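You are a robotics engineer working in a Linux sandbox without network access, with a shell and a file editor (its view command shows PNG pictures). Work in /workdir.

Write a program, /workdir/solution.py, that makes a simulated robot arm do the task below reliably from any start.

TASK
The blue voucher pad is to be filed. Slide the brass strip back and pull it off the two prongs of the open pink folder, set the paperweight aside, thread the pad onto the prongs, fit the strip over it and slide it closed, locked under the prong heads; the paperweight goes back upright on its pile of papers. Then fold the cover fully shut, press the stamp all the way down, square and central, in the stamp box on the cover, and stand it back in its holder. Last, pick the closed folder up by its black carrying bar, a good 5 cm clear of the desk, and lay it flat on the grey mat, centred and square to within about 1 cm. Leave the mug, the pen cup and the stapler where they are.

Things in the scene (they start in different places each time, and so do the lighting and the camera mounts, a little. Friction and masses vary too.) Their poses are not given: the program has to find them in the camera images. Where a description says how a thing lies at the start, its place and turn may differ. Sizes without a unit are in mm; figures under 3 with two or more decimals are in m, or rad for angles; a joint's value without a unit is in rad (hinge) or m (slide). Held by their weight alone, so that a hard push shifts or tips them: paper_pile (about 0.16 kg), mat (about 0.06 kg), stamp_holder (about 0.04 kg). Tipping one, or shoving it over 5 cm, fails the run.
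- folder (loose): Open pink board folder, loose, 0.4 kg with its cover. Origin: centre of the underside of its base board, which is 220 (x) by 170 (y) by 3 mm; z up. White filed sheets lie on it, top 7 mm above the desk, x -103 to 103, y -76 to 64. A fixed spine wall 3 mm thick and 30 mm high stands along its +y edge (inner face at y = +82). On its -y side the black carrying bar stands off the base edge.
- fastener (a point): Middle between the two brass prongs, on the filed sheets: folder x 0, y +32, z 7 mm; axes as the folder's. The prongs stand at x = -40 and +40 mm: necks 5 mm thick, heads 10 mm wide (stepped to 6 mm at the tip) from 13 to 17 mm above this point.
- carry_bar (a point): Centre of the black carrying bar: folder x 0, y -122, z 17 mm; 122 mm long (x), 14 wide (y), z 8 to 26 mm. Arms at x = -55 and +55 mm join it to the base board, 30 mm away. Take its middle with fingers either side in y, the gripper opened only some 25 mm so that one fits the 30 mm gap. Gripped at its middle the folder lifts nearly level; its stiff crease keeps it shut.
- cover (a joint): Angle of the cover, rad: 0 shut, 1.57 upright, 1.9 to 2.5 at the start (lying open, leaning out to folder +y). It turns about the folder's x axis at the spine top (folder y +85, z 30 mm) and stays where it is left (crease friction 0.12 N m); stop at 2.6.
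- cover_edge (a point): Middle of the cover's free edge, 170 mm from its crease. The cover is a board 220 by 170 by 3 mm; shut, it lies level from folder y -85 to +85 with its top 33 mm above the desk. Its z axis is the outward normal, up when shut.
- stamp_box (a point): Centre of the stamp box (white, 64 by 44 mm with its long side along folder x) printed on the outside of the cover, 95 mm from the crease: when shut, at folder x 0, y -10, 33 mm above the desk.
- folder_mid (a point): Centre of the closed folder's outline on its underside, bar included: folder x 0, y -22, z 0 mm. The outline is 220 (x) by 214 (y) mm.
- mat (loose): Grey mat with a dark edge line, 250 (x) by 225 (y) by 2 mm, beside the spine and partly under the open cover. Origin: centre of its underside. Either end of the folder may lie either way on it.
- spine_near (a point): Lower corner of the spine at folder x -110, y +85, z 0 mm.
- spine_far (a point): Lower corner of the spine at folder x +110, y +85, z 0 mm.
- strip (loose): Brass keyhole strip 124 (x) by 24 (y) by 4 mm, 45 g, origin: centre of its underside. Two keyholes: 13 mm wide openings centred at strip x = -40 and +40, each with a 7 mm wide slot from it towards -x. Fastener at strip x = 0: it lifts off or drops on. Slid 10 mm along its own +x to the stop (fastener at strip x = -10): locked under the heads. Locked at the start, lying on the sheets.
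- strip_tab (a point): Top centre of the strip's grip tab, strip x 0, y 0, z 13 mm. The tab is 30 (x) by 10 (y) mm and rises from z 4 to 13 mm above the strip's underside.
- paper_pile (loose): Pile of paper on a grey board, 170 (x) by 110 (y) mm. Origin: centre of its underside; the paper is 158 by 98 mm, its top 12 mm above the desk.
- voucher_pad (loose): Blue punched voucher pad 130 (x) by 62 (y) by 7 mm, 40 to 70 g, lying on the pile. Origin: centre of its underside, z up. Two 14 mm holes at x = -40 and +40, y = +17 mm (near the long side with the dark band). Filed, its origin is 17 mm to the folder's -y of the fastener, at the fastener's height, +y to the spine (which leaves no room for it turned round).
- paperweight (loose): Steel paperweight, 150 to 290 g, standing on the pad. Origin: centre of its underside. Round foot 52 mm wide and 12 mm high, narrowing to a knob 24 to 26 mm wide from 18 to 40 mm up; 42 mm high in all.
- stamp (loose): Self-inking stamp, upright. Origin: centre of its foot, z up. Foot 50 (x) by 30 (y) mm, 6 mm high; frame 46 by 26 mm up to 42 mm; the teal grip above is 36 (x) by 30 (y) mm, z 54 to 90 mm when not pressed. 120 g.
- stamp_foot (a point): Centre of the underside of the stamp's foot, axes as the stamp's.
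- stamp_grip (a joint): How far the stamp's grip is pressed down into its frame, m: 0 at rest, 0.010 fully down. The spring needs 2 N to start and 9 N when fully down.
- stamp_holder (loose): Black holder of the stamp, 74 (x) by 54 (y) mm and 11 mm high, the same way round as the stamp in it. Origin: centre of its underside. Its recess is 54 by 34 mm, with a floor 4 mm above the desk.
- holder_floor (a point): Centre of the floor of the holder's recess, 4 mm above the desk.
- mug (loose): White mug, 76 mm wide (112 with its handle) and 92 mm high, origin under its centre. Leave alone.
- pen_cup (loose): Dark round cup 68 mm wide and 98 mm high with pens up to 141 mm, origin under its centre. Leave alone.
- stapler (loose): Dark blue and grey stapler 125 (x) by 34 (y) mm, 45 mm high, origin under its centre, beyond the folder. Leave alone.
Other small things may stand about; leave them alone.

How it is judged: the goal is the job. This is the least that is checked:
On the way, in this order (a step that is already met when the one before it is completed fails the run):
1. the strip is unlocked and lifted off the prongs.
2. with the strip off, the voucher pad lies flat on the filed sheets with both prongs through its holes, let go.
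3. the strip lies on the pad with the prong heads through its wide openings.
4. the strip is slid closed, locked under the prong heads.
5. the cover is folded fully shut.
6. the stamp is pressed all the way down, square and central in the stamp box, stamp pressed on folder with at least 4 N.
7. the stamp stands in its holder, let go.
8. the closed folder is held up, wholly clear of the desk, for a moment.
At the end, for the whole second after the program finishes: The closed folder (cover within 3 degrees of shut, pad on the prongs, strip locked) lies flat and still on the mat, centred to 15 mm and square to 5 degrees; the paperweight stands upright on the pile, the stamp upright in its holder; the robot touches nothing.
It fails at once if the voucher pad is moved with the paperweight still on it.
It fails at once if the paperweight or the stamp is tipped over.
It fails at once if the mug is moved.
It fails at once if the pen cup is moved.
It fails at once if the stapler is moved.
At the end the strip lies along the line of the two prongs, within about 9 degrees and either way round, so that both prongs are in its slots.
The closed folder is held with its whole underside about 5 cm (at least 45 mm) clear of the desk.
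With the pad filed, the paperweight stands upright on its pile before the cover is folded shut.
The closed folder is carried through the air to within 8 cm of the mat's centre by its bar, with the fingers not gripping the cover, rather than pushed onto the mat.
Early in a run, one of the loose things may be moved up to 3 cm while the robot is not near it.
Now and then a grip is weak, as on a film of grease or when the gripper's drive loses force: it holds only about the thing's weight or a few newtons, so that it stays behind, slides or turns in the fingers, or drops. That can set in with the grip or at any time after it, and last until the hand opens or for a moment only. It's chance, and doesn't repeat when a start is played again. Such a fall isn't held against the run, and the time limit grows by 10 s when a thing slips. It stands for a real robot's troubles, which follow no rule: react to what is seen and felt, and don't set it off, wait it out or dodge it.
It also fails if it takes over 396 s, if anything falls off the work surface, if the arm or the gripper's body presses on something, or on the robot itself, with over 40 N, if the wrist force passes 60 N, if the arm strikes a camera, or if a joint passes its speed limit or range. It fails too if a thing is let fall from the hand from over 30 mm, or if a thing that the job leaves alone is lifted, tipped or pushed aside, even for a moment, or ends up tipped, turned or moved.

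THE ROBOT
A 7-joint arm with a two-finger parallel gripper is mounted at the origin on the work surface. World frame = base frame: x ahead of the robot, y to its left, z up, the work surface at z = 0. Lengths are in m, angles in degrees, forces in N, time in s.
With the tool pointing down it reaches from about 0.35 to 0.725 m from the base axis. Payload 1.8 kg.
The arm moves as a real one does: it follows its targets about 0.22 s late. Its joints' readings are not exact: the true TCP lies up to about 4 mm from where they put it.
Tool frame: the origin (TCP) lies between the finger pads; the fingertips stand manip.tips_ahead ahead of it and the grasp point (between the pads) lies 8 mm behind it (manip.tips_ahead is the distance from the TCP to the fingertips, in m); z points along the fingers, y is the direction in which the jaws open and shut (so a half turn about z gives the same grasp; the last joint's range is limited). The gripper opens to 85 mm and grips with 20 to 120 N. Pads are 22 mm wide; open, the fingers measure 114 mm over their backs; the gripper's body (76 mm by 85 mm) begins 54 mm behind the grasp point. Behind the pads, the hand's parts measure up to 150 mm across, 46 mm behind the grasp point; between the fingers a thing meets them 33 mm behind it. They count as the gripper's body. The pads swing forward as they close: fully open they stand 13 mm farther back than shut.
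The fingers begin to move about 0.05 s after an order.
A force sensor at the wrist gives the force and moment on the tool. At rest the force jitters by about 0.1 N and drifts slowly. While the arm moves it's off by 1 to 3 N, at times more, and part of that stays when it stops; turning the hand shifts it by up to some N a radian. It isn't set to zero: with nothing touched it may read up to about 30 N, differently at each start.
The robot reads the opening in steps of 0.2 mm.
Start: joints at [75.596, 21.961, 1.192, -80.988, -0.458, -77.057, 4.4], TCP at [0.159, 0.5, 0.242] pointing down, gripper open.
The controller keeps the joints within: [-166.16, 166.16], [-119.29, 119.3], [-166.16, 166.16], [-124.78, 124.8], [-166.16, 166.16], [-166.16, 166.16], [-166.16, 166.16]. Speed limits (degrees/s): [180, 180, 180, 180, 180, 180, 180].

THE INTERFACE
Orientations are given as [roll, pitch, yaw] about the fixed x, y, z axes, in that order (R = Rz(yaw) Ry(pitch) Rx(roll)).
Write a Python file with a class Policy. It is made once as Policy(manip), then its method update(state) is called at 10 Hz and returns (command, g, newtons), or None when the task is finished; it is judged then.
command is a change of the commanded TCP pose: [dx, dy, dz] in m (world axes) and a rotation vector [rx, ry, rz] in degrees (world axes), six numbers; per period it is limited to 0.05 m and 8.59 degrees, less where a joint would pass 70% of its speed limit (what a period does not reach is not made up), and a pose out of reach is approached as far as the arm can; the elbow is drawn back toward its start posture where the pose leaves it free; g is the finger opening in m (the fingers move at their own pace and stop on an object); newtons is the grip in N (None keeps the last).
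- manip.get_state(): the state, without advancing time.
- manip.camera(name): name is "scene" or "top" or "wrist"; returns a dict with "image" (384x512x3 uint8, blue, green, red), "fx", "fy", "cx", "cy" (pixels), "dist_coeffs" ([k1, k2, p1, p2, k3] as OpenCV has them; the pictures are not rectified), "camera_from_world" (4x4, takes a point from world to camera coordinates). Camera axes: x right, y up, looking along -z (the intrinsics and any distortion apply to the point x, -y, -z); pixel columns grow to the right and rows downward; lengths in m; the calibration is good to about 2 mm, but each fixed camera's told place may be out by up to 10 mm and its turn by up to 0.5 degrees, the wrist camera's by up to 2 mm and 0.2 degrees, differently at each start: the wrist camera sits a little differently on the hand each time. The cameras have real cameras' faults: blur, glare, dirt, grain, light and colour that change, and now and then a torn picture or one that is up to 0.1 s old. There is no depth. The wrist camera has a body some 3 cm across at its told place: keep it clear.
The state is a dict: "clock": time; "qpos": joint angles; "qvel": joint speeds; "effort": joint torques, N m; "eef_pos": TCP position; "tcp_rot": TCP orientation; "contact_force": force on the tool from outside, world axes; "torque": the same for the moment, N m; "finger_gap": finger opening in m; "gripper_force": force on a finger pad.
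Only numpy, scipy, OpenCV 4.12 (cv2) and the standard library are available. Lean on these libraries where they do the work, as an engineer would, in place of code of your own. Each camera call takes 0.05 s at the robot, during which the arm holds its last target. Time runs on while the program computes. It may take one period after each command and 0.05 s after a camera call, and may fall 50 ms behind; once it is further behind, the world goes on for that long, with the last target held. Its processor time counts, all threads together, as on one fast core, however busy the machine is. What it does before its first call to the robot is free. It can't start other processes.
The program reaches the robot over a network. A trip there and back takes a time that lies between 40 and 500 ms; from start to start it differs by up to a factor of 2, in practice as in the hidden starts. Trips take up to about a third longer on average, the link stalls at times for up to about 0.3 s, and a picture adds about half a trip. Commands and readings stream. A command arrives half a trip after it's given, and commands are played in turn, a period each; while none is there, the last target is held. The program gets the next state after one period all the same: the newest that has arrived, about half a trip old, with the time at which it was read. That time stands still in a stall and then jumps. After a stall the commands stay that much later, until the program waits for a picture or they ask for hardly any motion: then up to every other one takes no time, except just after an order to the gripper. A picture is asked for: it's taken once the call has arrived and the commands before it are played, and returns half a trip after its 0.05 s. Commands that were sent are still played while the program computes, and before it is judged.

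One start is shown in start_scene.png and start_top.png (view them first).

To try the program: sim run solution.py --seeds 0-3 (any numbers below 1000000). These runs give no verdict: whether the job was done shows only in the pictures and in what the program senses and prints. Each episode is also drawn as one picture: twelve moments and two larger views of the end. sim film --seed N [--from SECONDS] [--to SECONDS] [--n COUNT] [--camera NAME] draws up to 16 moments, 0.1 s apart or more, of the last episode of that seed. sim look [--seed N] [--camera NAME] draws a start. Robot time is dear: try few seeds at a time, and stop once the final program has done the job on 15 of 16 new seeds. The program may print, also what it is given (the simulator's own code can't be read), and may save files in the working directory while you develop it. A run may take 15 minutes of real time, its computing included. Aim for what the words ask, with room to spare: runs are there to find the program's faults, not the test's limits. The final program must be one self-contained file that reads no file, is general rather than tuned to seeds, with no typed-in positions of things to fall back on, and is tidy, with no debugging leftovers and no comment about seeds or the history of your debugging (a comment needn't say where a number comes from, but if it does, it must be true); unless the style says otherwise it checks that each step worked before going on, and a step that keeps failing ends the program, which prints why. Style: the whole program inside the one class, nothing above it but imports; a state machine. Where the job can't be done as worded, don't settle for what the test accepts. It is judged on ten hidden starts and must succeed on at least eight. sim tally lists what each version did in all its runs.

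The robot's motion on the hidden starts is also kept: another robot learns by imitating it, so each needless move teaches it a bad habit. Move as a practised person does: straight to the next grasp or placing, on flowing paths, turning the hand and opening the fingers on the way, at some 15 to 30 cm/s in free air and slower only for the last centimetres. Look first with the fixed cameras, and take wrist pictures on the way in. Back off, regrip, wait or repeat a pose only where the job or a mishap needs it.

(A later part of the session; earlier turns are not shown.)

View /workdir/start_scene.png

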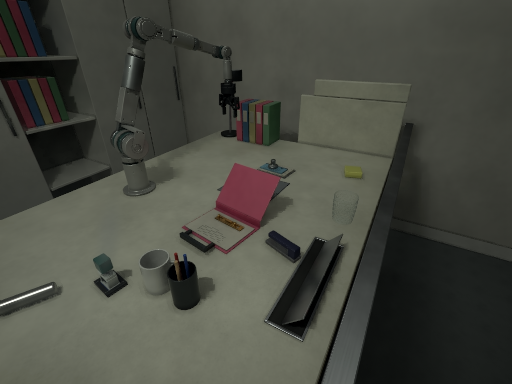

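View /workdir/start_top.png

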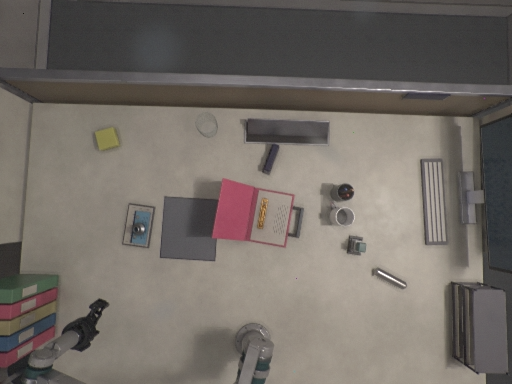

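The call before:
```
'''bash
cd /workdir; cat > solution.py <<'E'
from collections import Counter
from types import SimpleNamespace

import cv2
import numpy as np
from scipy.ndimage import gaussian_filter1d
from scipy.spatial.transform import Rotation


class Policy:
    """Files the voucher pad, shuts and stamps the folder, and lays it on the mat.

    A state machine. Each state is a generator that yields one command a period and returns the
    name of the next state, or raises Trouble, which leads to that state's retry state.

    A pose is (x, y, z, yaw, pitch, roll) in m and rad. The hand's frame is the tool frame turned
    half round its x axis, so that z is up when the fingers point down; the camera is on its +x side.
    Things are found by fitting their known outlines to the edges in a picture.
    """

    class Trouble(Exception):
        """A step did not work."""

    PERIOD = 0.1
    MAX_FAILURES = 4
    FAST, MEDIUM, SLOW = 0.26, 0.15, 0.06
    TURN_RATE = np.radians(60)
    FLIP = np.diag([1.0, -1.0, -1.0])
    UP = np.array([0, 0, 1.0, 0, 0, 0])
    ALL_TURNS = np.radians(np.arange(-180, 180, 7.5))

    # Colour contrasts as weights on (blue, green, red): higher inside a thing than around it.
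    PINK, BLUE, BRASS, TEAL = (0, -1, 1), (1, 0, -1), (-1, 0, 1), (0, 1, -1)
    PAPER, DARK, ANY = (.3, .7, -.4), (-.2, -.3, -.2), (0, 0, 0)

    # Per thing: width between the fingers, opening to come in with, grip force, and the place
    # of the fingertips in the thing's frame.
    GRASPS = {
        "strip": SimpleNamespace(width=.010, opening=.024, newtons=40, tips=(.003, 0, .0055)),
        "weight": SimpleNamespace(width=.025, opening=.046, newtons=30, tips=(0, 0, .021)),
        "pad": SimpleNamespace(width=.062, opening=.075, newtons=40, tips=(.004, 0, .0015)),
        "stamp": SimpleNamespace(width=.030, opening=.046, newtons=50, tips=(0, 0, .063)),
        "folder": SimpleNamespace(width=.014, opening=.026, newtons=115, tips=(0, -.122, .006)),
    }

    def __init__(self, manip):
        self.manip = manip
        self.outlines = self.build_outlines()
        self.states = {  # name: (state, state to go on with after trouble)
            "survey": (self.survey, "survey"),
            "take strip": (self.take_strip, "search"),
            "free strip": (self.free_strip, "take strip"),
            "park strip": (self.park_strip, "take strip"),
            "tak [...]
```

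View /workdir/pics/m1.png

```text
0 0.57 0.53 2.2 [-0.15 -0.05  0.  ]
   bar [   0. -122.   17.    0.    0.    0.] [array([ -68.36, -295.94]), array([-108.18, -158.19]), array([ 181.97, -171.8 ])]
1 0.61 0.59 2.075 [-0.15  0.    0.  ]
   bar [   0. -122.   17.    0.    0.    0.] [array([235.31, -36.91]), array([ 264.29, -120.86]), array([ 123.63, -129.04])]
2 0.55 0.41 2.4000000000000004 [0.   0.12 0.  ]
   bar [  -0. -122.   17.    0.    0.    0.] [array([ -48.06, -215.85]), array([-231.95,   68.05]), array([ -75.22, -104.93])]
3 0.44 0.49 2.275 [-0.15  0.    0.  ]
   bar [  -0. -122.   17.    0.    0.    0.] [array([-156.37,  -78.94]), array([ 93.9, -66.7]), array([ -59.02, -146.27])]
4 the stamp in holder is not to be seen
5 0.47 0.53 1.9500000000000002 [-0.15 -0.05  0.  ]
   bar [  -0. -122.   17.    0.    0.    0.] [array([-223.58, -201.27]), array([-215.45,   -4.88]), array([  26.41, -208.41])]
6 0.69 0.46 2.375 [-0.15  0.    0.  ]
   bar [  -0. -122.   17.    0.    0.    0.] [array([  98.3 , -104.43]), array([-239.2 ,   51.67]), array([   2.34, -186.68])]
7 0.44 0.48 1.975 [-0.15  0.05  0.  ]
   bar [  -0. -122.   17.    0.    0.    0.] [array([-176.79,   13.14]), array([-196.18,  170.33]), array([-101.88, -113.26])]
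8 0.51 0.47 1.975 [ 0.   -0.12  0.  ]
   bar [  -0. -122.   17.    0.    0.    0.] [array([-122.69, -324.64]), array([-227.98, -280.89]), array([ -11.28, -267.3 ])]
9 0.45 0.45 2.35 [ 0.   -0.12  0.  ]
   bar [  -0. -122.   17.    0.    0.    0.] [array([ -84.34, -265.29]), array([-257.53,   34.81]), array([-91.27, -74.4 ])]
10 0.44 0.47 2.1750000000000003 [-0.05 -0.12  0.  ]
   bar [   0. -122.   17.    0.    0.    0.] [array([ -14.44, -236.26]), array([-179.15,  -19.46]), array([-242.79, -149.07])]
11 0.43 0.44 2.475 [-0.15  0.    0.  ]
   bar [  -0. -122.   17.    0.    0.    0.] [array([ -49.79, -125.41]), array([  68.14, -121.2 ]), array([177.47, -61.39])]
12 0.41 0.40 2.45 [ 0.   -0.12  0.  ]
   bar [   0.   -122.     17.93   -0.     18.      0.  ] [array([-19.51, -98.8 ]), array([-172.78,  -40.52]), array([  97.12, -267.85])]
13 0.45 0.66 2.025 [-0.15  0.    0.  ]
   bar [  -0. -122.   17.    0.    0.    0.] [array([-286.57, -284.53]), array([ 98.17, -66.65]), array([-181.46, -196.21])]
14 0.50 0.55 2.4000000000000004 [-0.15  0.    0.  ]
   bar [  -0. -122.   17.    0.    0.    0.] [array([-122.44, -271.05]), array([-229.82,  -38.86]), array([  18.22, -205.89])]
15 0.51 0.43 2.45 [-0.05 -0.12  0.  ]
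   bar [  -0. -122.   17.    0.    0.    0.] [array([  45.  , -236.09]), array([-119.44, -282.61]), array([-301.79, -211.84])]
16 0.44 0.41 1.9500000000000002 [-0.05 -0.12  0.  ]
   bar [   0.   -122.     17.52   -0.     10.     -0.  ] [array([ 61.07, -91.86]), array([ -62.54, -110.42]), array([-175.61, -121.82])]
17 0.42 0.51 1.925 [0.   0.12 0.  ]
   bar [  -0. -122.   17.    0.    0.    0.] [array([-160.75, -201.66]), array([-200.1 ,  -10.13]), array([ 43.  , -80.83])]
18 0.56 0.54 2.2 [-0.15  0.05  0.  ]
   bar [  20.   -122.     18.32   -0.     26.      0.  ] [array([ -5.6 , -75.72]), array([-171.  ,   95.12]), array([-205.38,  -60.51])]
19 0.55 0.51 2.1 [ 0.   -0.12  0.  ]
   bar [   0.   -122.     18.32   -0.    -26.     -0.  ] [array([ 26.94, -83.49]), array([151.83, -90.19]), array([-115.83, -147.2 ])]
```

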